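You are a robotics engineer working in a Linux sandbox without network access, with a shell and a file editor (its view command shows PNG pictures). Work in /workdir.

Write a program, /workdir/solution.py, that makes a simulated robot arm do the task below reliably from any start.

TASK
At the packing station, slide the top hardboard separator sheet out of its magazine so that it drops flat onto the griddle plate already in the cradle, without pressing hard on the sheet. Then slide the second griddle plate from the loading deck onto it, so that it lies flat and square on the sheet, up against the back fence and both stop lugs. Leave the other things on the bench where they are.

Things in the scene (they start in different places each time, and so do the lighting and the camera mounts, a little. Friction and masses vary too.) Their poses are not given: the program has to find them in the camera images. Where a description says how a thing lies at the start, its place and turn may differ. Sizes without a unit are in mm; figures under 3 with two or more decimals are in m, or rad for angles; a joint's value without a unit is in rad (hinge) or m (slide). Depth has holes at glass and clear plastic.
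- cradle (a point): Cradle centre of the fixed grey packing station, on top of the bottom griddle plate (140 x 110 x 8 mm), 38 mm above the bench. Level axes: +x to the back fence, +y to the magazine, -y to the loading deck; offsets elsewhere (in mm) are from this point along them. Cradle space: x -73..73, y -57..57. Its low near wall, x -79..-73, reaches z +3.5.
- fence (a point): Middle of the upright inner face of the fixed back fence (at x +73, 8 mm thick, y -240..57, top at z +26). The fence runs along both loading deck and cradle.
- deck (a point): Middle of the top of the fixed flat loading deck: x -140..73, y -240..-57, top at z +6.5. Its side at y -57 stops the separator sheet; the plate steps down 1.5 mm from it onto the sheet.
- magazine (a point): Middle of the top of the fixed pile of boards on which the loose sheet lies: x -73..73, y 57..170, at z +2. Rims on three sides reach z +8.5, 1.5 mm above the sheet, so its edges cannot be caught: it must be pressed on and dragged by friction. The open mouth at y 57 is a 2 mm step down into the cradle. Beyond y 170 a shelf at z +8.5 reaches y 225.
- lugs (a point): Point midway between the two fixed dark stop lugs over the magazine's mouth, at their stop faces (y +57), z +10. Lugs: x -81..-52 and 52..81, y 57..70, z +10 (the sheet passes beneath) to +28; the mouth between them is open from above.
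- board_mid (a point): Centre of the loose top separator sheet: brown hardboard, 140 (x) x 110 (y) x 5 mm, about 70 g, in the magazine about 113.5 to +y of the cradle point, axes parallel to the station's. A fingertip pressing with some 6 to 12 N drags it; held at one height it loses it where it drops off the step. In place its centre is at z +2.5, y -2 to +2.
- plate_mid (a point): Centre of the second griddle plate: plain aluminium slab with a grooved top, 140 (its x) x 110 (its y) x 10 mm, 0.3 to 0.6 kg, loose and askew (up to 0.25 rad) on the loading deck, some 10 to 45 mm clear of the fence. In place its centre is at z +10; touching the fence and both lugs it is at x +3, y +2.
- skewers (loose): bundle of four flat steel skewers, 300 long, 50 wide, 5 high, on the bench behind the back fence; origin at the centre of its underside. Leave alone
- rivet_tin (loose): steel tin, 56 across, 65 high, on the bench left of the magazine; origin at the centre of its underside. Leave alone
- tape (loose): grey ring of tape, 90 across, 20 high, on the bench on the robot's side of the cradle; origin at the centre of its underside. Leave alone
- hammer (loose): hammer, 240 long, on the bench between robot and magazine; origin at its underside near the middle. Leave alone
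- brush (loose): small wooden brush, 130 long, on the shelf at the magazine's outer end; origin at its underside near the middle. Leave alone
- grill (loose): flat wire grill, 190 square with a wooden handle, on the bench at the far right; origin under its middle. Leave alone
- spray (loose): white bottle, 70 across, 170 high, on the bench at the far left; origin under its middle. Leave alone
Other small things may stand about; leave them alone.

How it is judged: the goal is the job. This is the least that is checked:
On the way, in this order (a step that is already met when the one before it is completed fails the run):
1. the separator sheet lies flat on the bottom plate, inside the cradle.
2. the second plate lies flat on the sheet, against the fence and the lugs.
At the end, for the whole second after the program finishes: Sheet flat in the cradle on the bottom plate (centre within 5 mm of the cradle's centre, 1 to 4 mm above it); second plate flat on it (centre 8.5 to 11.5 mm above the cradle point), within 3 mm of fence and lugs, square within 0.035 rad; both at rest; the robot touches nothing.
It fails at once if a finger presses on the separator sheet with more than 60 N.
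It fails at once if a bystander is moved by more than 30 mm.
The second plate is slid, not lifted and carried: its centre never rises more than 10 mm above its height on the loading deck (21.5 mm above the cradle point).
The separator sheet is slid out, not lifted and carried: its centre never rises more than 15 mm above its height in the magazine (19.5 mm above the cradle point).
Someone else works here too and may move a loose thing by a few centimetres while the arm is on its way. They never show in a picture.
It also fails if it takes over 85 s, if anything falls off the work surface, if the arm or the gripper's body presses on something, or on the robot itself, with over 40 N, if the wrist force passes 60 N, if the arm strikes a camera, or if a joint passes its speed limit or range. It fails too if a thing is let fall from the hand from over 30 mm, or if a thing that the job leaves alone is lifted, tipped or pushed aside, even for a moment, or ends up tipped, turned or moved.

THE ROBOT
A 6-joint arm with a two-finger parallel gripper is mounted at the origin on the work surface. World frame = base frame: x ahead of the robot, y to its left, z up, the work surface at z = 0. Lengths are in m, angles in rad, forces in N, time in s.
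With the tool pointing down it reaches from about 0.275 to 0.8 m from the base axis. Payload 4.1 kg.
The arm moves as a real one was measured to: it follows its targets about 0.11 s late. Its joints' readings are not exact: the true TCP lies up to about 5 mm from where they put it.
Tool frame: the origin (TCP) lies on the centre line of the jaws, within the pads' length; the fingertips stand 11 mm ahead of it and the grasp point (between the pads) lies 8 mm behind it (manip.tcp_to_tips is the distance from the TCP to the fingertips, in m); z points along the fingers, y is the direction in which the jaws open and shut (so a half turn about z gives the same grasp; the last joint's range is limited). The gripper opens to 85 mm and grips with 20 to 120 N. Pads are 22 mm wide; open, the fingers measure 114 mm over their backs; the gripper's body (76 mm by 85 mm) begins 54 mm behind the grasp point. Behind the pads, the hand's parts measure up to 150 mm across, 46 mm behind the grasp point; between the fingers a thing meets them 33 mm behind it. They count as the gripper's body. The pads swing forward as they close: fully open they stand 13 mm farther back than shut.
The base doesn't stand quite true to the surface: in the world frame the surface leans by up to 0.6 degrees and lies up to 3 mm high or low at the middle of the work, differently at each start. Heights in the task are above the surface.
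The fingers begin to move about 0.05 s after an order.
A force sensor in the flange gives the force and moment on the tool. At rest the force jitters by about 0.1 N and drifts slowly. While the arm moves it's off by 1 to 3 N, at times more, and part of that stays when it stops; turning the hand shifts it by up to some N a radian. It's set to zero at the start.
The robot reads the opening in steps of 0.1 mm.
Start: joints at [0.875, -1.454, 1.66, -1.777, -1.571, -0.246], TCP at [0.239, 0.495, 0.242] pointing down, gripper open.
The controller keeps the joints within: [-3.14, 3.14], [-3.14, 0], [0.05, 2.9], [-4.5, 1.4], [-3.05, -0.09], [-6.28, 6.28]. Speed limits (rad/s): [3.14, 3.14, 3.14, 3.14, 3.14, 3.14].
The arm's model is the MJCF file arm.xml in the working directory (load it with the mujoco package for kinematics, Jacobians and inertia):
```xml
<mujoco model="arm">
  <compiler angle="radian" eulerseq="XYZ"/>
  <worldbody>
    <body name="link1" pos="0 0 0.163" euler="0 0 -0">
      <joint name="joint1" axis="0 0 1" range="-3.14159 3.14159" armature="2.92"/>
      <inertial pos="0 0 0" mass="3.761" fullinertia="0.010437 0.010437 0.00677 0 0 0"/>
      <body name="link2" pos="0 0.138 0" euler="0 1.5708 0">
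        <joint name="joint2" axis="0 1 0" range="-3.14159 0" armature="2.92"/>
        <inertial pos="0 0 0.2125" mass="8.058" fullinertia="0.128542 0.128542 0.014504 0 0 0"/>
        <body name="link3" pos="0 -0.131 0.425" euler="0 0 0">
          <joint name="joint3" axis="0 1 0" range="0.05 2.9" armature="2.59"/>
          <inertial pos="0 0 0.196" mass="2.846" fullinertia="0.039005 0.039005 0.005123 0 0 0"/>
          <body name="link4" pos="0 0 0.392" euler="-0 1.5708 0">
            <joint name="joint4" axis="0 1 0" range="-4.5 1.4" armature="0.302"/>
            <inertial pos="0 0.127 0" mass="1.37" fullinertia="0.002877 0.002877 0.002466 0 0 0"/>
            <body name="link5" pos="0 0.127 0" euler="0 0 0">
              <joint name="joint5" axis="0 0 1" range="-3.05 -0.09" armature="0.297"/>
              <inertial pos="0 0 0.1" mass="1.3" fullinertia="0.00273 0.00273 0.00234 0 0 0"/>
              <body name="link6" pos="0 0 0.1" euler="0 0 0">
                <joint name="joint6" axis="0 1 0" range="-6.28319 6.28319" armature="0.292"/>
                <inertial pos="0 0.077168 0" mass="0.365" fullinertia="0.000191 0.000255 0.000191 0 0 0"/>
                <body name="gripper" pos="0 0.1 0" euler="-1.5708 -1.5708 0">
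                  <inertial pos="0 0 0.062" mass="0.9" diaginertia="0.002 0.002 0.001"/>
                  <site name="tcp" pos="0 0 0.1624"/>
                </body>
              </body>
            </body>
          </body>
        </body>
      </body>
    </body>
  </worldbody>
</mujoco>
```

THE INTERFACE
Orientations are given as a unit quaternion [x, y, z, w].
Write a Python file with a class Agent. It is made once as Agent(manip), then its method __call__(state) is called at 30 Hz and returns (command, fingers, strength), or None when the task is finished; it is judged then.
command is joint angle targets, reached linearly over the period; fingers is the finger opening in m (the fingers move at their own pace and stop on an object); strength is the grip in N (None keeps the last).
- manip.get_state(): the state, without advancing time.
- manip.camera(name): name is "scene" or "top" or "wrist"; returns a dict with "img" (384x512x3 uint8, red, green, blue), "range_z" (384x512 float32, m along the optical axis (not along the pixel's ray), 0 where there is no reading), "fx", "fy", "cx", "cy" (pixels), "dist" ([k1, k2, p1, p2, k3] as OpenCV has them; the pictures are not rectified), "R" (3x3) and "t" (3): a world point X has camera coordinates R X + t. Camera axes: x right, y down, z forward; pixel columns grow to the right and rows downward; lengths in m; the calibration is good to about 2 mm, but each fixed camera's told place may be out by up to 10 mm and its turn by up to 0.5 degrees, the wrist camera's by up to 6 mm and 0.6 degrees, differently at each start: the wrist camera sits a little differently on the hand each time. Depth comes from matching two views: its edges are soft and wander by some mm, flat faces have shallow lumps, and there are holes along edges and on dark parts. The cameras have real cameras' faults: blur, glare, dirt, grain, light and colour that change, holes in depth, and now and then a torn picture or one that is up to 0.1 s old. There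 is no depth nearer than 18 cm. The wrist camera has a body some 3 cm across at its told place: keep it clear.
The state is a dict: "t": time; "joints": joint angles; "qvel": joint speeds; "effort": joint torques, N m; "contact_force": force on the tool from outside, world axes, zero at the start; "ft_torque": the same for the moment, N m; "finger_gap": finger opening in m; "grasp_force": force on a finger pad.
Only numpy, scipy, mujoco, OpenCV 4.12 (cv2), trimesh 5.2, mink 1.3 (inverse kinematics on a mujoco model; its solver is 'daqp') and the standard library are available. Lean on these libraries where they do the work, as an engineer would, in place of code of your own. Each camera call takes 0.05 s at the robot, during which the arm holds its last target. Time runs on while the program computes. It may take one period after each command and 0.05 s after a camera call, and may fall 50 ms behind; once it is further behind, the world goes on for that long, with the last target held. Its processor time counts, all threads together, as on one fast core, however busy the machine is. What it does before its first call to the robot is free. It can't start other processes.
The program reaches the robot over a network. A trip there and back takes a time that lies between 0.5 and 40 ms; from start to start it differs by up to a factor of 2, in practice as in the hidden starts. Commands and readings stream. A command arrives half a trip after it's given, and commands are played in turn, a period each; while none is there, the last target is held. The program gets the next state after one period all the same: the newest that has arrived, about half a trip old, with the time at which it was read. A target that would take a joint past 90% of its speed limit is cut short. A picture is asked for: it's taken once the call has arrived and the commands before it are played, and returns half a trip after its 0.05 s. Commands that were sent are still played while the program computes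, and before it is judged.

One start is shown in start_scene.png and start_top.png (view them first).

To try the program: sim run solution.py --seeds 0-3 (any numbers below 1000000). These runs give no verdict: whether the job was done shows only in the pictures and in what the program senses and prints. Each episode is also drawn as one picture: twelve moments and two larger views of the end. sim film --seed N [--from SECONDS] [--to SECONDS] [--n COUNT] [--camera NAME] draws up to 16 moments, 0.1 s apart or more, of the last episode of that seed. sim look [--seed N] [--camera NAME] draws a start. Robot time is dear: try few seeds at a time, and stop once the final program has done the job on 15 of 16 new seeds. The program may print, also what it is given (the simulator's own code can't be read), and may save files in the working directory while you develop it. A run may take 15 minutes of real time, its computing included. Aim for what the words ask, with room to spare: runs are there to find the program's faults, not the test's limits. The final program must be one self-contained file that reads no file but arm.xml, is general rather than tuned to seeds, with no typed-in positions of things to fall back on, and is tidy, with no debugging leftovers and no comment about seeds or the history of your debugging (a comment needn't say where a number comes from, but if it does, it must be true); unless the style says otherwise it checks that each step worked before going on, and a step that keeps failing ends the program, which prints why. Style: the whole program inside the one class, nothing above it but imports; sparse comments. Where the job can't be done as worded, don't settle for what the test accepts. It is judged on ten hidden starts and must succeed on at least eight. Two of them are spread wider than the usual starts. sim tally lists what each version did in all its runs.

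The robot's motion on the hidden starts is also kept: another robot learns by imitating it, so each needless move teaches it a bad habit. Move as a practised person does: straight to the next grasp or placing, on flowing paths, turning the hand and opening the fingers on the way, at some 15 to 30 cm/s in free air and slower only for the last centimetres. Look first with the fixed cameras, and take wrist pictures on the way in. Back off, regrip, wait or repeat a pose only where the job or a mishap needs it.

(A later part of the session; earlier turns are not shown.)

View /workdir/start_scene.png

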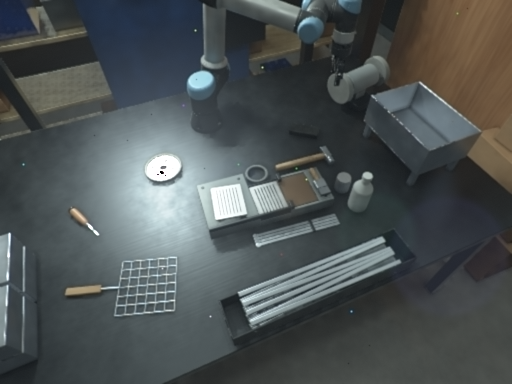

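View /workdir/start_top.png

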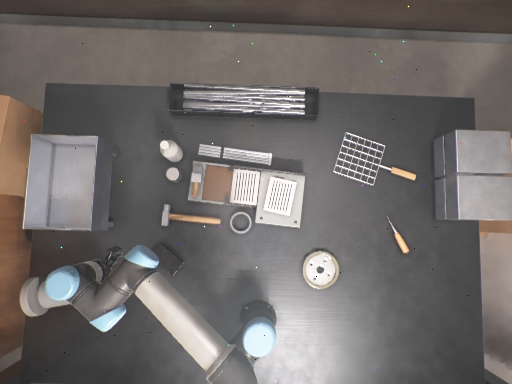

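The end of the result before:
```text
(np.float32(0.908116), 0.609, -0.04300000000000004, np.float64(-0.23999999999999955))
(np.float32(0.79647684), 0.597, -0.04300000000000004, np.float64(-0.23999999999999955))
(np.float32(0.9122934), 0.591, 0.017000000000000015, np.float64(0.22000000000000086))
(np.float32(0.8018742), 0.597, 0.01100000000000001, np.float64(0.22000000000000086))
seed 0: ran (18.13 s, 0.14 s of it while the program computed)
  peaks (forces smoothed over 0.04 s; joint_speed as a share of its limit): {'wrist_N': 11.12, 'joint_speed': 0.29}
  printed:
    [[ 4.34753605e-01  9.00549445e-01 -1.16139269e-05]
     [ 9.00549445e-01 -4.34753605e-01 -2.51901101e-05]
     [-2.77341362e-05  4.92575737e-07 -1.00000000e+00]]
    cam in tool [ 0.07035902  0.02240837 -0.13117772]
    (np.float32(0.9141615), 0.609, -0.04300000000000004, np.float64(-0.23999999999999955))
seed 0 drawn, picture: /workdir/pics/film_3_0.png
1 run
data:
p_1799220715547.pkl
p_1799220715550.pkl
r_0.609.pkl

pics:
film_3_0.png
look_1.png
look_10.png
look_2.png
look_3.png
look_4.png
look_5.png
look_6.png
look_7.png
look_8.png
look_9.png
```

```bash
cd /workdir; python -c "
import pickle,numpy as np,cv2
np.set_printoptions(precision=2,suppress=True,linewidth=150)
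S,log,pics=pickle.load(open('data/r_0.609.pkl','rb'))
c,n=np.cos(S[2]),np.sin(S[2]);R=np.array([[c,n,0],[-n,c,0],[0,0,1]]);o=np.array([S[0],S[1],.038+.011])
L=[l for l in log if l[0] in('touch','drag')]
for i,l in enumerate(L):
  if i%4==0 or (l[0]=='touch' and l[4][2]>1):print(l[0],'%.2f'%l[1],R@(l[2]-o)*1e3,R@(l[3]-o)*1e3,R@l[4],R@l[5],'%.4f'%l[6])
I=[p['img'][...,::-1] for p in pics[3:]]
cv2.imwrite('z.png',cv2.vconcat([cv2.hconcat(I[i*3:i*3+3]) for i in range(3)]))
"
```

View /workdir/z.png

View /workdir/pics/film_3_0.png

```text
touch 5.42 [ 0.   95.   21.73] [-0.   95.   21.99] [-1.52 -0.24  0.27] [-0.01  0.04  0.02] 0.0300
touch 5.55 [ 0.   95.   20.67] [ 0.02 95.   21.69] [-1.33 -0.32  0.99] [-0.    0.06  0.  ] 0.0300
touch 5.68 [ 0.  95.  19.6] [-0.01 95.   20.68] [-1.13 -0.3   0.56] [-0.01  0.05  0.01] 0.0300
touch 5.82 [ 0.   95.   18.53] [ 0.01 94.97 19.65] [-1.22  0.27  0.21] [ 0.    0.05 -0.01] 0.0300
touch 5.95 [ 0.   95.   17.47] [-0.01 95.   18.56] [-0.62 -0.18  0.08] [-0.01  0.02  0.  ] 0.0300
touch 6.08 [ 0.  95.  16.4] [ 0.   95.01 17.52] [-1.38  0.7  -0.41] [0.01 0.02 0.  ] 0.0300
touch 6.22 [ 0.   95.   15.33] [ 0.   95.   16.47] [-0.97 -0.43  0.07] [-0.01  0.01 -0.  ] 0.0300
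touch 6.35 [ 0.   95.   14.27] [-0.   95.03 15.38] [-1.14  0.41  0.43] [0.01 0.02 0.  ] 0.0300
touch 6.48 [ 0.  95.  13.2] [-0.02 95.01 14.31] [-1.5   0.04  0.39] [ 0.    0.05 -0.  ] 0.0300
touch 6.62 [ 0.   95.   12.13] [ 0.   94.99 13.24] [-1.6   0.48  0.4 ] [0.01 0.05 0.  ] 0.0300
touch 6.72 [ 0.  95.  11.6] [ 0.02 95.01 12.47] [-2.35 -0.02  4.48] [-0.03  0.21 -0.  ] 0.0300
touch 6.75 [ 0.  95.  11.6] [ 0.14 95.04 12.42] [-2.79  0.42  6.7 ] [-0.02  0.33 -0.01] 0.0300
touch 6.78 [ 0.  95.  11.6] [ 0.24 95.05 12.36] [-3.64  0.12  7.69] [-0.05  0.38  0.  ] 0.0300
touch 6.82 [ 0.  95.  11.6] [ 0.33 95.04 12.37] [-3.44  0.11  7.78] [-0.05  0.41  0.01] 0.0300
touch 6.85 [ 0.  95.  11.6] [ 0.35 95.05 12.34] [-3.26  0.04  8.3 ] [-0.03  0.43  0.02] 0.0300
touch 6.88 [ 0.  95.  11.6] [ 0.35 95.07 12.31] [-3.78  0.12  8.06] [-0.05  0.43  0.  ] 0.0300
touch 6.92 [ 0.  95.  11.6] [ 0.39 95.06 12.36] [-3.8  -0.08  8.11] [-0.05  0.43  0.02] 0.0300
touch 6.95 [ 0.  95.  11.6] [ 0.41 95.04 12.36] [-3.8   0.21  8.41] [-0.04  0.42  0.04] 0.0300
touch 6.98 [ 0.  95.  11.6] [ 0.37 95.07 12.33] [-3.83  0.14  8.31] [-0.06  0.43  0.02] 0.0300
touch 7.02 [ 0.  95.  11.6] [ 0.38 95.05 12.3 ] [-3.82  0.11  8.09] [-0.05  0.43  0.03] 0.0300
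touch 7.05 [ 0.  95.  11.6] [ 0.37 95.06 12.33] [-3.55 -0.07  8.32] [-0.06  0.44  0.01] 0.0300
touch 7.08 [ 0.  95.  11.6] [ 0.39 95.06 12.34] [-3.34  0.1   7.88] [-0.06  0.43  0.02] 0.0300
touch 7.12 [ 0.  95.  11.6] [ 0.39 95.06 12.35] [-3.63  0.    8.18] [-0.04  0.44  0.03] 0.0300
touch 7.15 [ 0.  95.  11.6] [ 0.38 95.07 12.32] [-3.91 -0.04  7.86] [-0.05  0.45  0.02] 0.0300
touch 7.18 [ 0.  95.  11.6] [ 0.37 95.06 12.32] [-4.08  0.19  8.22] [-0.03  0.44  0.02] 0.0300
touch 7.22 [ 0.  95.  11.6] [ 0.4  95.04 12.35] [-3.89 -0.04  8.14] [-0.07  0.46  0.02] 0.0300
touch 7.25 [ 0.  95.  11.6] [ 0.37 95.04 12.3 ] [-3.88 -0.02  7.99] [-0.06  0.43  0.02] 0.0300
touch 7.28 [ 0.  95.  11.6] [ 0.4  95.05 12.35] [-3.59  0.35  8.35] [-0.04  0.42  0.01] 0.0300
touch 7.32 [ 0.  95.  11.6] [ 0.4  95.07 12.37] [-3.78 -0.01  8.13] [-0.04  0.43  0.01] 0.0300
touch 7.35 [ 0.  95.  11.6] [ 0.38 95.08 12.33] [-3.63  0.61  8.47] [-0.04  0.43  0.02] 0.0300
drag 7.47 [ 0.   93.33 11.58] [ 0.39 95.08 12.35] [-3.58  0.28  7.95] [-0.05  0.43  0.02] 0.0300
drag 7.61 [ 0.   90.   11.49] [ 0.47 93.58 12.33] [-1.5   2.33  6.83] [ 0.47 -0.04  0.01] 0.0300
drag 7.74 [ 0.   86.67 11.41] [ 0.51 90.4  12.3 ] [-1.45  2.64  7.46] [ 0.48 -0.06 -0.  ] 0.0300
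drag 7.88 [ 0.   83.33 11.35] [ 0.55 87.09 12.27] [-1.06  2.76  8.23] [ 0.51 -0.07 -0.02] 0.0300
drag 8.01 [ 0.   80.   11.31] [ 0.57 83.74 12.23] [-1.55  1.89  8.38] [ 0.52 -0.06 -0.01] 0.0300
drag 8.14 [ 0.   76.67 11.27] [ 0.58 80.41 12.21] [-1.65  2.23  8.79] [ 0.53 -0.06 -0.01] 0.0300
drag 8.28 [ 0.   73.33 11.26] [ 0.58 77.08 12.19] [-1.29  2.31  8.64] [ 0.52 -0.04  0.01] 0.0300
drag 8.41 [ 0.   70.   11.24] [ 0.58 73.76 12.17] [-1.76  1.99  8.62] [ 0.53 -0.05  0.  ] 0.0300
drag 8.54 [ 0.   66.67 11.21] [ 0.57 70.4  12.15] [-1.1   2.75  8.38] [ 0.54 -0.07 -0.  ] 0.0300
drag 8.68 [ 0.   63.33 11.16] [ 0.59 67.08 12.11] [-1.3   1.86  8.21] [ 0.54 -0.06  0.  ] 0.0300
drag 8.81 [ 0.   60.   11.14] [ 0.61 63.73 12.11] [-1.16  2.38  8.48] [ 0.56 -0.08 -0.01] 0.0300
drag 8.94 [ 0.   56.67 11.12] [ 0.62 60.39 12.08] [-1.82  1.68  8.72] [ 0.53 -0.05  0.01] 0.0300
drag 9.07 [ 0.   53.33 11.11] [ 0.6  57.07 12.06] [-1.56  1.44  8.97] [ 0.51 -0.04 -0.01] 0.0300
drag 9.21 [ 0.   50.   11.09] [ 0.59 53.76 12.02] [-1.65  1.4   8.48] [ 0.55 -0.05 -0.01] 0.0300
drag 9.34 [ 0.   46.67 11.06] [ 0.57 50.37 11.97] [-0.49  2.48  7.65] [ 0.48 -0.06 -0.03] 0.0300
drag 9.47 [ 0.   43.33 10.98] [ 0.47 46.98 11.79] [-0.66  1.24  6.91] [ 0.37 -0.03  0.01] 0.0300
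drag 9.61 [ 0.   40.   10.87] [ 0.44 43.67 11.64] [-0.74  1.15  7.2 ] [ 0.37 -0.02 -0.  ] 0.0300
drag 9.74 [ 0.   36.67 10.76] [ 0.43 40.29 11.52] [-1.57  1.37  6.38] [ 0.37 -0.04 -0.  ] 0.0300
drag 9.88 [ 0.   33.33 10.66] [ 0.44 36.96 11.43] [-1.46  1.68  6.68] [ 0.39 -0.02  0.01] 0.0300
drag 10.01 [ 0.   30.   10.55] [ 0.47 33.65 11.34] [-2.05  1.44  5.81] [ 0.37 -0.02  0.01] 0.0300
drag 10.14 [ 0.   26.67 10.44] [ 0.45 30.32 11.22] [-1.17  2.64  6.43] [ 0.43 -0.03  0.01] 0.0300
drag 10.28 [ 0.   23.33 10.34] [ 0.46 26.99 11.14] [-1.18  0.76  6.77] [ 0.39 -0.05  0.01] 0.0300
drag 10.41 [ 0.   20.   10.24] [ 0.46 23.66 11.02] [-1.94  2.16  7.12] [ 0.44 -0.02 -0.  ] 0.0300
drag 10.54 [ 0.   16.67 10.16] [ 0.48 20.32 10.95] [-1.02  1.84  7.28] [ 0.43 -0.01  0.01] 0.0300
drag 10.68 [ 0.   13.33 10.08] [ 0.5  16.99 10.87] [-1.04  1.68  7.82] [ 0.44 -0.04 -0.  ] 0.0300
drag 10.81 [ 0.   10.   10.02] [ 0.5  13.66 10.81] [-1.57  1.43  7.73] [ 0.44 -0.01  0.  ] 0.0300
drag 10.94 [0.   6.67 9.94] [ 0.51 10.34 10.76] [-1.11  1.79  6.65] [ 0.48 -0.02 -0.01] 0.0300
drag 11.07 [0.   3.33 9.85] [ 0.52  6.99 10.71] [-1.88  1.95  6.68] [ 0.48 -0.01  0.  ] 0.0300
drag 11.21 [0.   0.   9.77] [ 0.53  3.68 10.63] [-1.8   2.44  7.09] [ 0.48 -0.04  0.01] 0.0300
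drag 11.34 [ 0.   -3.33  9.7 ] [ 0.55  0.33 10.57] [-2.04  2.42  7.36] [ 0.52 -0.    0.  ] 0.0300
drag 11.47 [ 0.   -6.67  9.62] [ 0.56 -3.   10.51] [-1.18  2.18  6.77] [ 0.53 -0.03  0.  ] 0.0300
drag 11.61 [  0.   -10.     9.57] [ 0.57 -6.33 10.46] [-1.84  2.03  8.69] [ 0.57 -0.02  0.  ] 0.0300
drag 11.74 [  0.   -13.33   9.55] [ 0.57 -9.66 10.41] [-0.6   1.31  8.28] [ 0.52 -0.05 -0.02] 0.0300
drag 11.88 [  0.   -16.67   9.5 ] [  0.56 -13.01  10.38] [-1.21  1.7   7.76] [ 0.54 -0.06  0.01] 0.0300
drag 12.01 [  0.   -20.     9.45] [  0.6  -16.35  10.35] [-1.05  1.39  7.36] [ 0.52 -0.05  0.02] 0.0300
drag 12.14 [  0.   -23.33   9.22] [  0.18 -19.77   9.75] [-0.98  1.16  2.89] [0.24 0.01 0.  ] 0.0300
drag 12.28 [  0.   -26.67   9.02] [  0.31 -22.78   9.67] [-2.36  6.28  5.21] [1.5  0.04 0.08] 0.0300
drag 12.41 [  0.  -30.    8.9] [  0.37 -25.86   9.62] [-2.46  6.92  6.02] [ 1.72 -0.01  0.09] 0.0300
drag 12.54 [  0.  -30.    8.9] [  0.42 -28.64   9.56] [-1.19  7.28  7.21] [ 1.83 -0.06  0.09] 0.0300
drag 12.68 [  0.  -30.    8.9] [  0.45 -29.04   9.59] [-1.09  9.03  7.14] [ 2.28 -0.07  0.14] 0.0300
```

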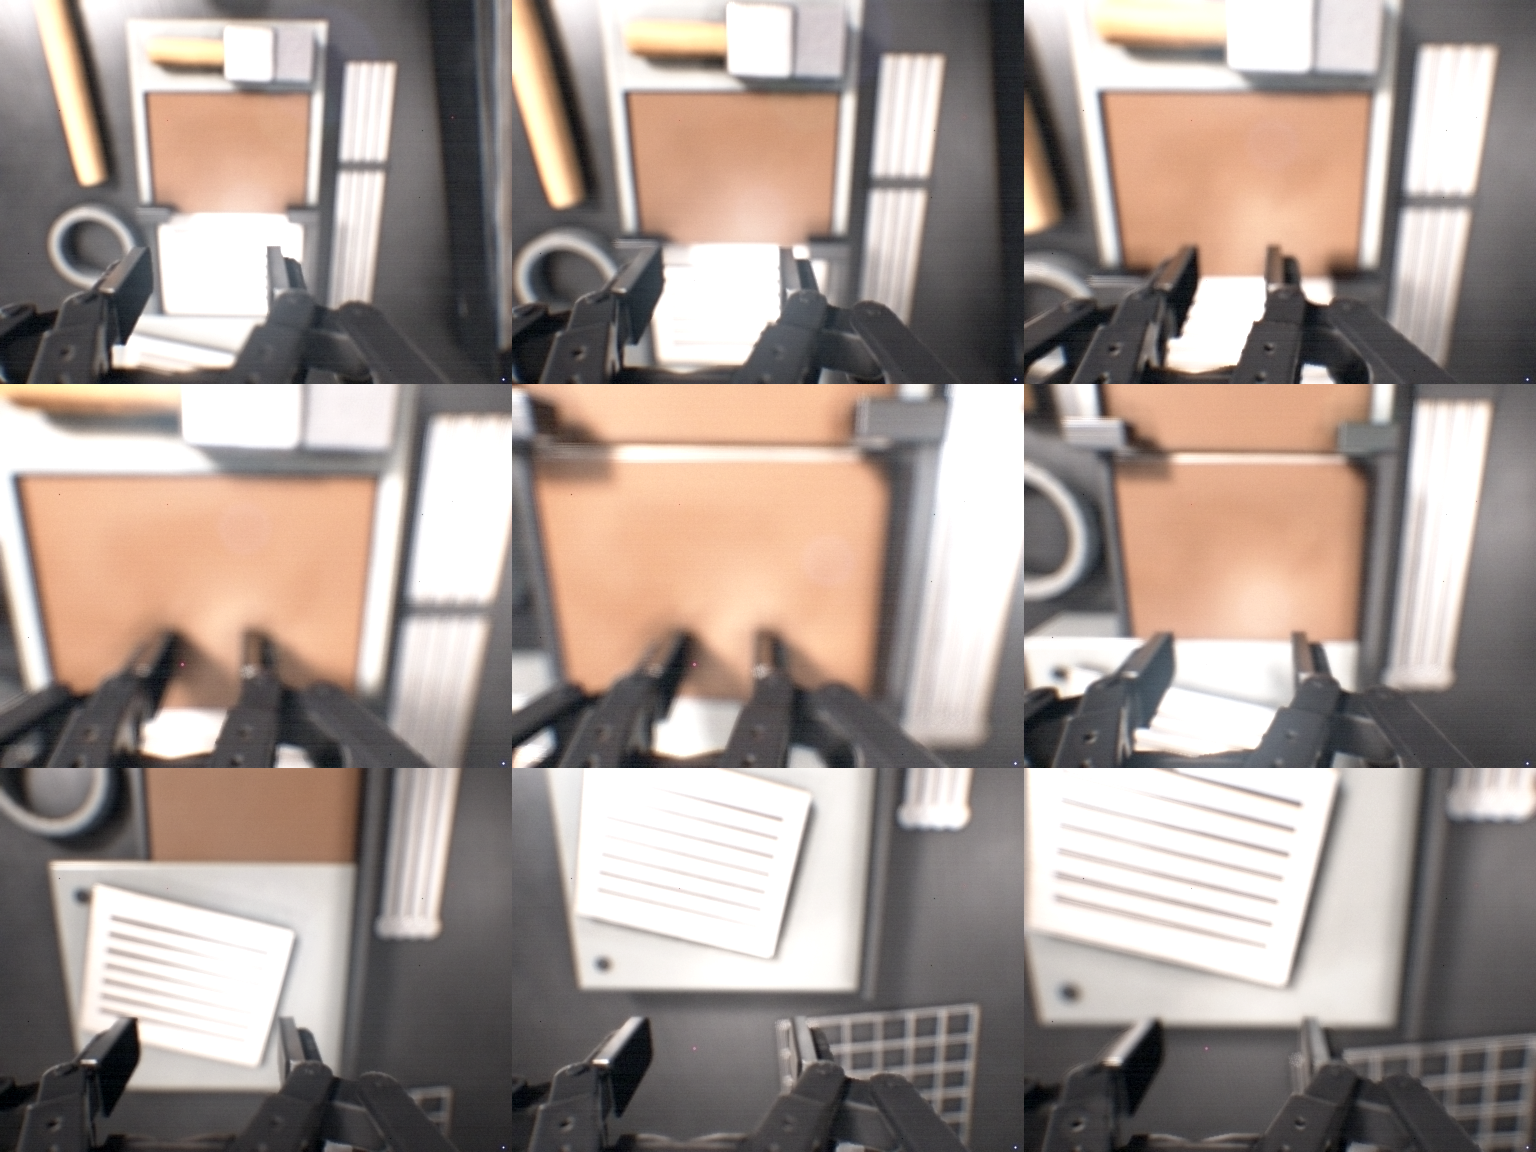

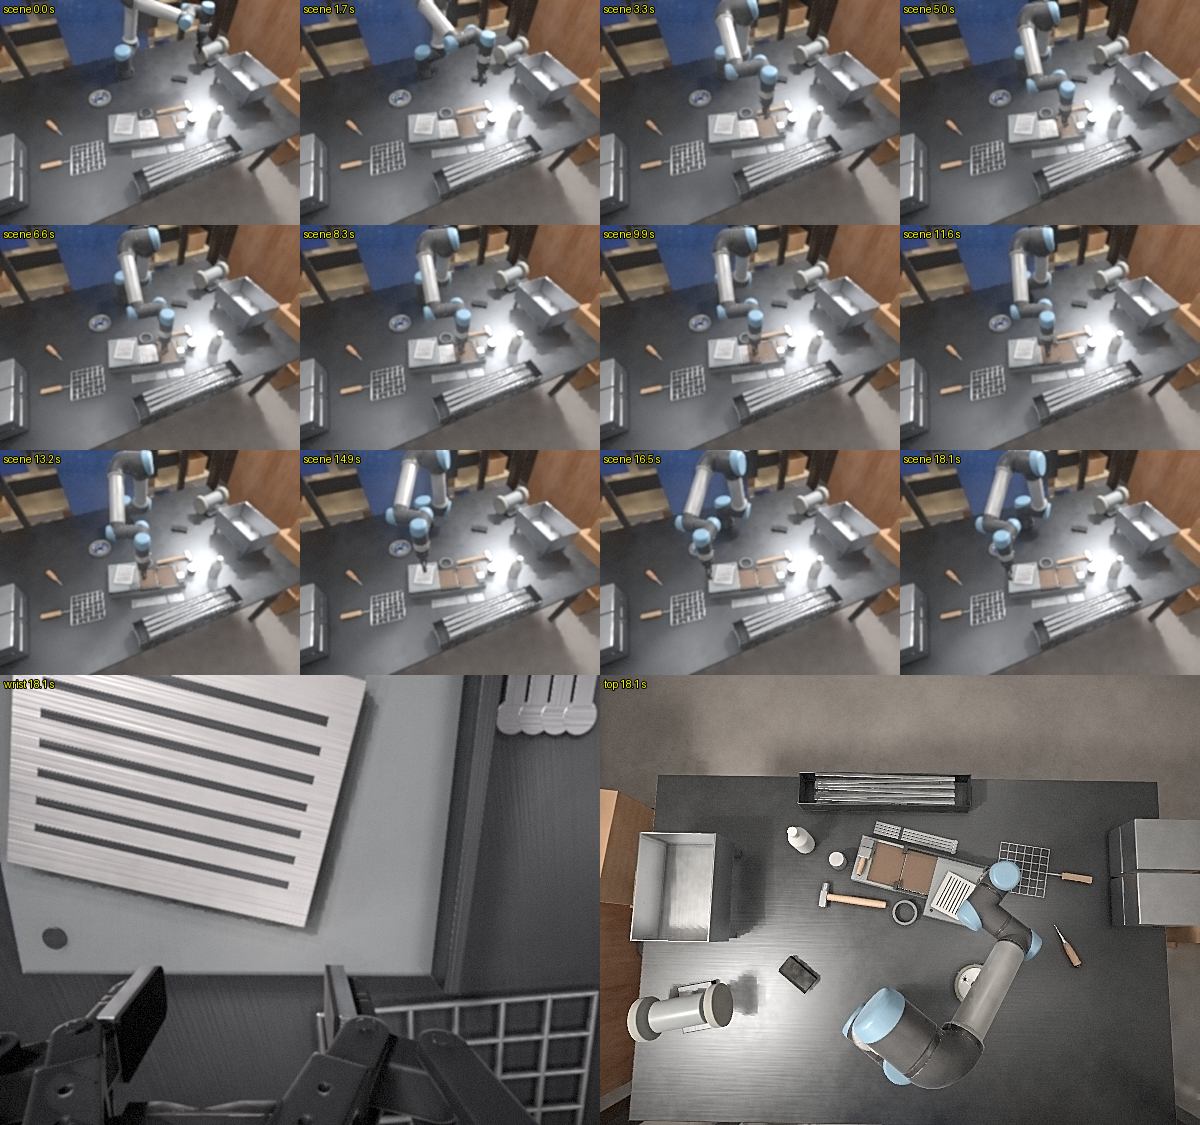

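```bash
cd /workdir; cat > viz.py <<'E'
import pickle,numpy as np,cv2,probe
A=probe.Agent(None)
def hm(c,S,z0=.038):
    X=A.cloud(c);co,n=np.cos(S[2]),np.sin(S[2]);R=np.array([[co,n,0],[-n,co,0],[0,0,1]])
    P=(X-[S[0],S[1],z0])@R.T*1e3
    im=np.zeros((560,300,3),'u1');P=P[np.argsort(P[:,2])]
    col=cv2.applyColorMap(np.clip((P[:,2]+5)/40*255,0,255).astype('u1')[:,None],cv2.COLORMAP_TURBO)[:,0]
    u=(P[:,0]+180).astype(int);v=(270-P[:,1]).astype(int);k=(u>=0)&(u<299)&(v>=0)&(v<559)
    for a in(0,1):
      for b in(0,1): im[v[k]+a,u[k]+b]=col[k]
    for b in A.BOX: cv2.rectangle(im,(int(b[0]*1e3+180),int(270-b[2]*1e3)),(int(b[1]*1e3+180),int(270-b[3]*1e3)),(255,255,255))
    return im
if __name__=='__main__':
    S,log,pics=pickle.load(open('data/r_0.609.pkl','rb'))
    I=[hm(p,S) for p in pics[1:6]+pics[7:]]
    cv2.imwrite('z.png',cv2.vconcat([cv2.hconcat(I[:5]),cv2.hconcat(I[5:])]))
E
python viz.py
```

View /workdir/z.png

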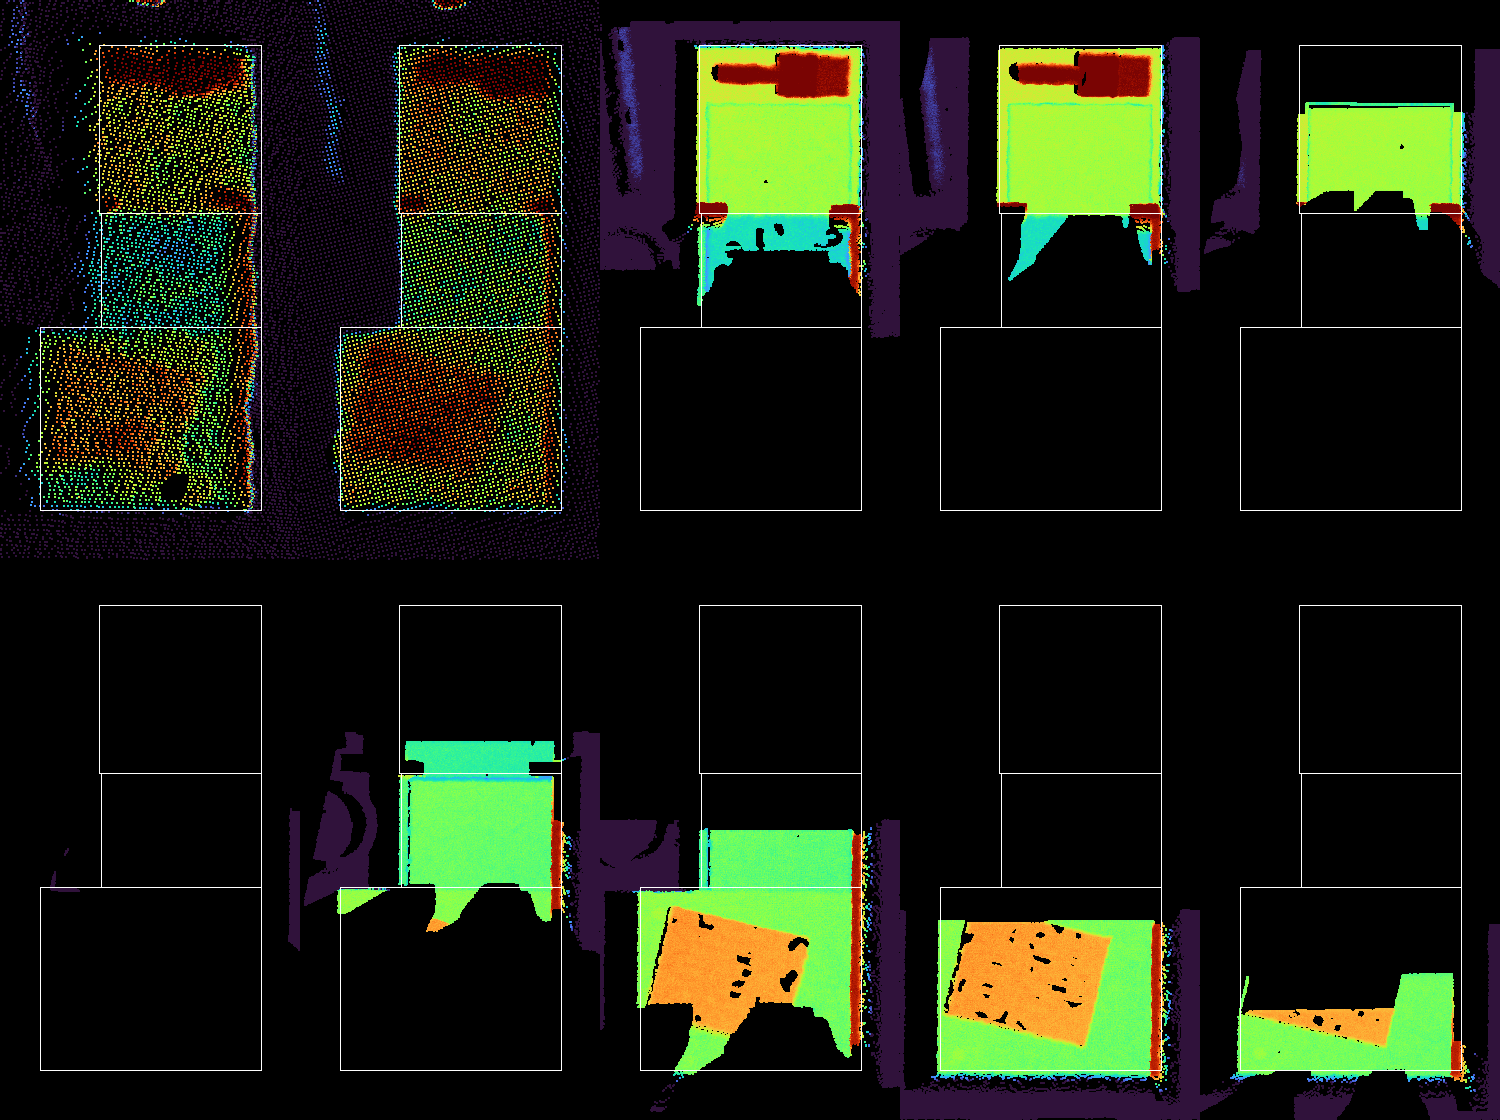

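```bash
cd /workdir; cat > mock.py <<'E'
import mujoco,numpy as np,sys
from multiprocessing import Pool
def box(x0,x1,y0,y1,z0,z1,mu): return f'<geom type="box" pos="{(x0+x1)/2e3} {(y0+y1)/2e3} {(z0+z1)/2e3}" size="{(x1-x0)/2e3} {(y1-y0)/2e3} {(z1-z0)/2e3}" friction="{mu}"/>'
def trial(a):
    seed,P=a;r=np.random.default_rng(seed)
    yaw=r.uniform(-.33,.33);cl=r.uniform(.005,.06);y=r.uniform(-.175,-.12);x=.073-cl-.07*np.cos(yaw)-.055*abs(np.sin(yaw))
    mu=r.uniform(.2,.55);mp=r.uniform(.7,1.5);g=P['g']*1e3
    xml=f'''<mujoco><option cone="elliptic" impratio="10" timestep=".002" integrator="implicitfast"/><default><geom solref=".005 1"/></default><worldbody>
    {box(-140,73,-240,-57,-30,6.5,mu)}{box(-70,70,-57,53,-30,5,mu)}{box(73,81,-240,57,-30,26,mu)}{box(-81,-52,57,70,10,28,mu)}{box(52,81,57,70,10,28,mu)}
    <body pos="{x} {y} .0115" euler="0 0 {np.degrees(yaw)}"><freejoint/><geom type="box" size=".07 .055 .005" mass="{r.uniform(.3,.6)}" friction=".1"/></body>
    <body gravcomp="1"><joint type="slide" axis="1 0 0" damping="200" armature="2"/><joint type="slide" axis="0 1 0" damping="200" armature="2"/><joint axis="0 0 1" damping="5" armature=".1"/>
    {box(g/2,g/2+7,-11,11,10,45,mp)}{box(-g/2-7,-g/2,-11,11,10,45,mp)}</body></worldbody></mujoco>'''
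    xml=xml.replace('<joint type="slide" axis="1','<joint name="a" type="slide" axis="1').replace('<joint type="slide" axis="0','<joint name="b" type="slide" axis="0').replace('<joint axis="0 0 1"','<joint name="c" axis="0 0 1"').replace('</mujoco>','<actuator><position joint="a" kp="6000"/><position joint="b" kp="6000"/><position joint="c" kp="200"/></actuator></mujoco>')
    m=mujoco.MjModel.from_xml_string(xml);d=mujoco.MjData(m)
    err=np.r_[r.uniform(-.006,.006,2),r.uniform(-.02,.02)]
    R=lambda t:np.array([[np.cos(t),-np.sin(t)],[np.sin(t),np.cos(t)]])
    def hand(u):
        w=np.clip(u/P['ux'],0,1);wa=np.clip(u/P['ua'],0,1)
        t=yaw*(1-wa)*P.get('al',1)
        cx=x+(.003+P['s1']-x)*w+P['s2']*np.clip((u-P['ux'])/(1-P['ux']),0,2)
        c=np.array([cx,y+(.002-y)*u])
        return np.r_[c+R(t)@[P['off']+P['k']*yaw,-.066],t]+err
    d.qpos[7:]=hand(0)-[0,.012,0];u=-.012/(.002-y);fm=0
    while u<1.15:
        d.ctrl[:]=hand(u);u+=(.06 if u<.9 else .015)*.002/(.002-y);mujoco.mj_step(m,d)
        fm=max(fm,np.hypot(*d.actuator_force[:2])) if u>.93 else 0
        if u>.93 and d.actuator_force[1]>P['F']+3:break
    t=2*np.arctan2(d.qpos[6],d.qpos[3])
    return x,y,yaw,mu,mp,(.003-d.qpos[0])*1e3,(.002-d.qpos[1])*1e3,t,(.003-x)/(.002-y)
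if __name__=='__main__':
  np.set_printoptions(precision=3,suppress=True,linewidth=150)
  B=dict(g=.05,ux=.7,ua=.5,s1=.006,s2=.012,off=-.025,k=0,F=15)
  with Pool(4) as p:
    for ch in eval(sys.argv[1]):
        o=np.array(p.map(trial,[(i,{**B,**ch}) for i in range(200)]))
        bad=(o[:,5]>1)|(o[:,6]>1)|(abs(o[:,7])>.012)
        print(ch,bad.sum(),'easy',(bad&(o[:,8]<.4)).sum(),'/',(o[:,8]<.4).sum())
        if len(sys.argv)>2:print(o[bad])
E
time python mock.py "[{},dict(g=.07),dict(g=.07,off=-.018),dict(off=-.032),dict(off=-.015),dict(ux=.55),dict(ua=.3),dict(s2=.02),dict(al=0),dict(k=-.04),dict(s1=.012)]"; python mock.py "[{}]" v
```

```text
{} 90 easy 62 / 170
{'g': 0.07} 102 easy 73 / 170
{'g': 0.07, 'off': -0.018} 103 easy 74 / 170
{'off': -0.032} 88 easy 60 / 170
{'off': -0.015} 87 easy 62 / 170
{'ux': 0.55} 104 easy 74 / 170
{'ua': 0.3} 89 easy 60 / 170
{'s2': 0.02} 48 easy 33 / 170
{'al': 0} 109 easy 83 / 170
{'k': -0.04} 93 easy 64 / 170
{'s1': 0.012} 60 easy 42 / 170
{} 90 easy 62 / 170
[[-0.055 -0.167  0.008  0.532  0.949 10.455  0.094  0.002  0.341]
 [-0.056 -0.147  0.201  0.3    0.743  9.763 -0.016 -0.     0.397]
 [-0.056 -0.132  0.083  0.279  0.94   8.658  0.47   0.007  0.437]
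 [-0.062 -0.157 -0.114  0.476  1.396  2.876  0.207 -0.004  0.408]
 [-0.062 -0.165 -0.164  0.263  0.98   7.872  0.702  0.01   0.391]
 [-0.06  -0.13   0.241  0.292  0.762 18.197  1.053  0.016  0.477]
 [-0.053 -0.156  0.127  0.216  1.157  1.488 -0.017  0.     0.356]
 [-0.056 -0.16  -0.053  0.221  0.948  2.296 -0.011 -0.     0.363]
 [-0.061 -0.133  0.232  0.211  0.74  15.569 -0.013  0.     0.478]
 [-0.018 -0.138  0.266  0.365  1.242  0.728  0.871  0.013  0.148]
 [-0.064 -0.162 -0.327  0.428  1.087  5.892  0.011  0.     0.409]
 [-0.033 -0.124 -0.107  0.531  0.777  4.976  0.753  0.012  0.284]
 [-0.045 -0.171  0.135  0.446  0.955  4.354  0.433 -0.007  0.278]
 [-0.057 -0.168  0.3    0.489  1.379  5.47   0.076 -0.002  0.355]
 [-0.035 -0.128  0.181  0.444  0.775  3.818  0.064 -0.001  0.292]
 [-0.057 -0.145  0.19   0.541  0.889 13.15  -0.013 -0.     0.408]
 [-0.055 -0.157 -0.323  0.527  0.784 11.9    1.267  0.019  0.368]
 [-0.039 -0.171 -0.183  0.402  0.769  4.703  1.031  0.016  0.245]
 [-0.06  -0.163  0.219  0.281  1.094  3.976  0.175 -0.003  0.383]
 [-0.057 -0.162 -0.126  0.273  1.377  3.427 -0.016  0.     0.365]
 [-0.05  -0.169  0.058  0.332  0.849  5.179  0.477 -0.008  0.314]
 [-0.049 -0.138 -0.083  0.448  1.047  1.676  0.017 -0.001  0.37 ]
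 [-0.047 -0.132  0.072  0.301  1.255  2.09   0.598  0.009  0.372]
 [-0.059 -0.164  0.04   0.377  0.86  11.004 -0.016 -0.     0.371]
 [-0.053 -0.171  0.28   0.418  1.078  8.317 -0.012 -0.     0.321]
 [-0.046 -0.157 -0.079  0.538  1.292  4.159  0.646  0.01   0.307]
 [-0.039 -0.133 -0.163  0.422  0.863  2.86   0.072  0.002  0.311]
 [-0.019 -0.16  -0.005  0.545  0.876  0.735  0.8    0.012  0.135]
 [-0.042 -0.138  0.26   0.434  1.152  6.325  1.079  0.016  0.325]
 [-0.066 -0.137  0.202  0.452  0.762 20.463 -0.022 -0.     0.493]
 [-0.041 -0.162  0.189  0.317  0.955  1.63  -0.014 -0.     0.271]
 [-0.055 -0.147 -0.054  0.493  0.998  9.115  0.083  0.002  0.392]
 [-0.063 -0.163  0.328  0.543  1.027 15.649  1.174  0.017  0.4  ]
 [-0.059 -0.134  0.153  0.509  0.882 12.558 -0.011 -0.     0.457]
 [-0.048 -0.166  0.047  0.368  1.042  5.545  0.403  0.007  0.302]
 [-0.05  -0.137 -0.194  0.441  1.23   1.261  0.06  -0.002  0.381]
 [-0.059 -0.13  -0.143  0.302  1.368  2.348 -0.009 -0.     0.471]
 [-0.046 -0.15   0.32   0.352  1.231  3.665  0.544  0.009  0.321]
 [-0.054 -0.163  0.027  0.333  1.028 10.773  0.616  0.009  0.345]
 [-0.05  -0.145  0.151  0.371  1.126  8.034  0.966  0.014  0.36 ]
 [-0.032 -0.146  0.115  0.542  0.844  3.314 -0.011 -0.     0.233]
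 [-0.062 -0.171  0.293  0.302  0.769 15.087 -0.018 -0.     0.374]
 [-0.035 -0.132  0.293  0.407  0.935  4.731  1.247  0.018  0.281]
 [-0.045 -0.13  -0.224  0.304  1.248  0.923  1.118  0.017  0.362]
 [-0.051 -0.163  0.223  0.244  1.     5.172  0.001  0.     0.324]
 [-0.061 -0.17   0.091  0.377  1.017  9.294  0.168  0.003  0.374]
 [-0.048 -0.169  0.235  0.323  0.892  7.88  -0.018 -0.     0.297]
 [-0.05  -0.134  0.029  0.316  1.179  3.253 -0.016  0.     0.389]
 [-0.043 -0.136  0.284  0.376  0.892  5.647  0.698 -0.011  0.332]
 [-0.06  -0.131 -0.253  0.206  0.762  6.241 -0.012 -0.     0.473]
 [-0.042 -0.145  0.134  0.487  0.701  9.011 -0.021 -0.     0.305]
 [-0.06  -0.122 -0.216  0.533  1.106  4.787 -0.013 -0.     0.51 ]
 [-0.066 -0.16   0.284  0.275  1.124  8.668 -0.018 -0.     0.428]
 [-0.055 -0.13   0.301  0.25   1.305  3.78  -0.019  0.     0.443]
 [-0.016 -0.161  0.233  0.429  1.162  1.093  1.182  0.018  0.116]
 [-0.054 -0.122  0.188  0.462  1.224  3.26  -0.01  -0.     0.463]
 [-0.04  -0.154  0.232  0.263  0.781  4.242 -0.01  -0.     0.276]
 [-0.068 -0.171 -0.326  0.543  0.798 14.053  0.026  0.001  0.408]
 [-0.033 -0.151  0.105  0.341  0.764  2.663 -0.011  0.     0.237]
 [-0.04  -0.146  0.097  0.252  0.765  3.301  0.082  0.001  0.291]
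 [-0.057 -0.134 -0.236  0.509  1.369  3.591  1.173  0.017  0.442]
 [-0.044 -0.155  0.314  0.402  1.178  4.344  0.028  0.001  0.297]
 [-0.043 -0.145  0.309  0.473  0.942  4.955  0.439 -0.007  0.314]
 [-0.019 -0.125  0.032  0.545  0.879  0.842  0.852  0.013  0.174]
 [-0.065 -0.175  0.156  0.263  1.132  7.803 -0.011  0.     0.382]
 [-0.059 -0.147 -0.057  0.429  1.266  4.295 -0.008 -0.     0.414]
 [-0.059 -0.14   0.323  0.393  1.32   6.96  -0.014 -0.     0.435]
 [-0.037 -0.134  0.091  0.435  1.009  1.99   0.248  0.004  0.293]
 [-0.067 -0.132 -0.327  0.317  1.249  3.679 -0.011 -0.     0.524]
 [-0.045 -0.169  0.287  0.5    1.006  9.733  1.117  0.017  0.279]
 [-0.054 -0.155 -0.124  0.425  0.898  6.171 -0.013 -0.     0.363]
 [-0.057 -0.153 -0.156  0.268  0.965  5.067 -0.01   0.     0.387]
 [-0.058 -0.142  0.31   0.408  1.295  4.5    0.409 -0.006  0.425]
 [-0.035 -0.133 -0.025  0.53   1.387  0.936  0.992  0.015  0.283]
 [-0.045 -0.15  -0.016  0.448  0.86   7.397  0.37   0.006  0.315]
 [-0.064 -0.128  0.19   0.538  0.849 17.318  0.399  0.006  0.515]
 [-0.056 -0.145 -0.262  0.295  1.357  3.315 -0.018  0.     0.398]
 [-0.063 -0.143 -0.218  0.307  1.08   3.224  0.037 -0.001  0.456]
 [-0.042 -0.16  -0.285  0.372  0.97   2.508  0.946  0.014  0.281]
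 [-0.06  -0.124  0.278  0.344  0.79  25.825 -4.302  0.173  0.5  ]
 [-0.066 -0.122  0.276  0.245  1.288  8.484 -0.015 -0.     0.556]
 [-0.041 -0.145  0.05   0.273  0.842  3.523 -0.012  0.     0.303]
 [-0.065 -0.137  0.298  0.228  1.317 16.359 -6.235  0.183  0.487]
 [-0.04  -0.155 -0.185  0.335  0.958  1.336 -0.016  0.     0.276]
 [-0.054 -0.129 -0.267  0.414  1.279  2.632  0.291  0.005  0.432]
 [-0.059 -0.169  0.312  0.34   1.173  7.924  0.36  -0.006  0.362]
 [-0.061 -0.161  0.241  0.369  1.072 11.282  1.113  0.017  0.392]
 [-0.036 -0.135  0.252  0.524  0.789  6.474  0.289 -0.005  0.288]
 [-0.058 -0.131  0.287  0.4    0.957 20.843 -5.64   0.192  0.458]
 [-0.057 -0.17   0.197  0.399  1.328  3.822  0.162 -0.003  0.346]]

real	1m17.708s
user	4m55.450s
sys	0m0.249s
```

```bash
cd /workdir; python - <<'E'
s=open('mock.py').read()
s=s.replace("    t=2*np.arctan2","""    g0=(.003-d.qpos[0])*1e3
    while d.ctrl[0]-err[0]<P['xm']:
        f=d.actuator_force;d.ctrl[0]+=.02*.002;d.ctrl[1]+=np.clip((P['F']-f[1])*.001,-.01,.01)*.002;mujoco.mj_step(m,d)
        if f[0]-4>P['F']*.95:break
    t=2*np.arctan2""").replace("(.003-x)/(.002-y)\n","(.003-x)/(.002-y),g0\n").replace("F=15","F=15,xm=.02").replace("range(200)","range(120)")
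open('mock.py','w').write(s)
E
time python mock.py "[dict(g=.06,s1=.012),dict(g=.06,s1=.012,ux=.8),dict(g=.06,s1=.02,s2=.005,ux=.8),dict(g=.05,s1=.015,s2=.015,off=-.03),dict(g=.06,s1=.012,k=-.02),dict(g=.06,s1=.012,ua=.3),dict(g=.06,s1=.012,ua=.7)]"; python mock.py "[dict(g=.06,s1=.012)]" v
```

```text
{'g': 0.06, 's1': 0.012} 11 easy 9 / 104
{'g': 0.06, 's1': 0.012, 'ux': 0.8} 12 easy 10 / 104
{'g': 0.06, 's1': 0.02, 's2': 0.005, 'ux': 0.8} 14 easy 11 / 104
{'g': 0.05, 's1': 0.015, 's2': 0.015, 'off': -0.03} 11 easy 9 / 104
{'g': 0.06, 's1': 0.012, 'k': -0.02} 13 easy 11 / 104
{'g': 0.06, 's1': 0.012, 'ua': 0.3} 14 easy 12 / 104
{'g': 0.06, 's1': 0.012, 'ua': 0.7} 15 easy 11 / 104
{'g': 0.06, 's1': 0.012} 11 easy 9 / 104
[[-0.06  -0.13   0.241  0.292  0.762  1.177  1.091  0.016  0.477 15.224]
 [-0.018 -0.138  0.266  0.365  1.242  0.831  1.066  0.016  0.148  1.085]
 [-0.032 -0.168  0.001  0.307  1.163  0.779  0.992  0.015  0.205  0.88 ]
 [-0.055 -0.157 -0.323  0.527  0.784  1.048  1.336  0.02   0.368  7.934]
 [-0.039 -0.171 -0.183  0.402  0.769  0.752  0.947  0.014  0.245  1.442]
 [-0.042 -0.138  0.26   0.434  1.152  0.894  1.164  0.017  0.325  2.836]
 [-0.063 -0.163  0.328  0.543  1.027  0.969  1.242  0.018  0.4   12.232]
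 [-0.05  -0.145  0.151  0.371  1.126  0.726  0.936  0.014  0.36   4.015]
 [-0.035 -0.132  0.293  0.407  0.935  0.962  1.226  0.018  0.281  1.045]
 [-0.045 -0.13  -0.224  0.304  1.248  0.914  1.164  0.017  0.362  0.975]
 [-0.017 -0.151  0.15   0.446  1.187  0.758  0.964  0.014  0.132  0.894]]

real	0m52.995s
user	3m8.618s
sys	0m0.200s
```

```bash
cd /workdir; sed -i "s/t=yaw\*(1-wa)\*P.get('al',1)/t=yaw*(1-wa)+wa*P['b']/; s/F=15,xm/b=-.03,F=15,xm/; s/g=.05,ux=.7,ua=.5,s1=.006/g=.06,ux=.7,ua=.5,s1=.012/; s/bad.sum(),'easy'/o[:,5].max(),o[:,6].max(),abs(o[:,7]).max(),bad.sum(),'easy'/" mock.py; python mock.py "[{},dict(b=-.05),dict(b=-.04,s1=.008,s2=.01)]" v
```

```text
{} 0.01910240451778386 0.03902091172076211 0.00013862159468400618 0 easy 0 / 104
[]
{'b': -0.05} 0.004466071912213442 0.046755424997926925 0.00021436376815817872 0 easy 0 / 104
[]
{'b': -0.04, 's1': 0.008, 's2': 0.01} 0.013868694565089684 0.05677061354619002 0.0003350595079025787 0 easy 0 / 104
[]
```

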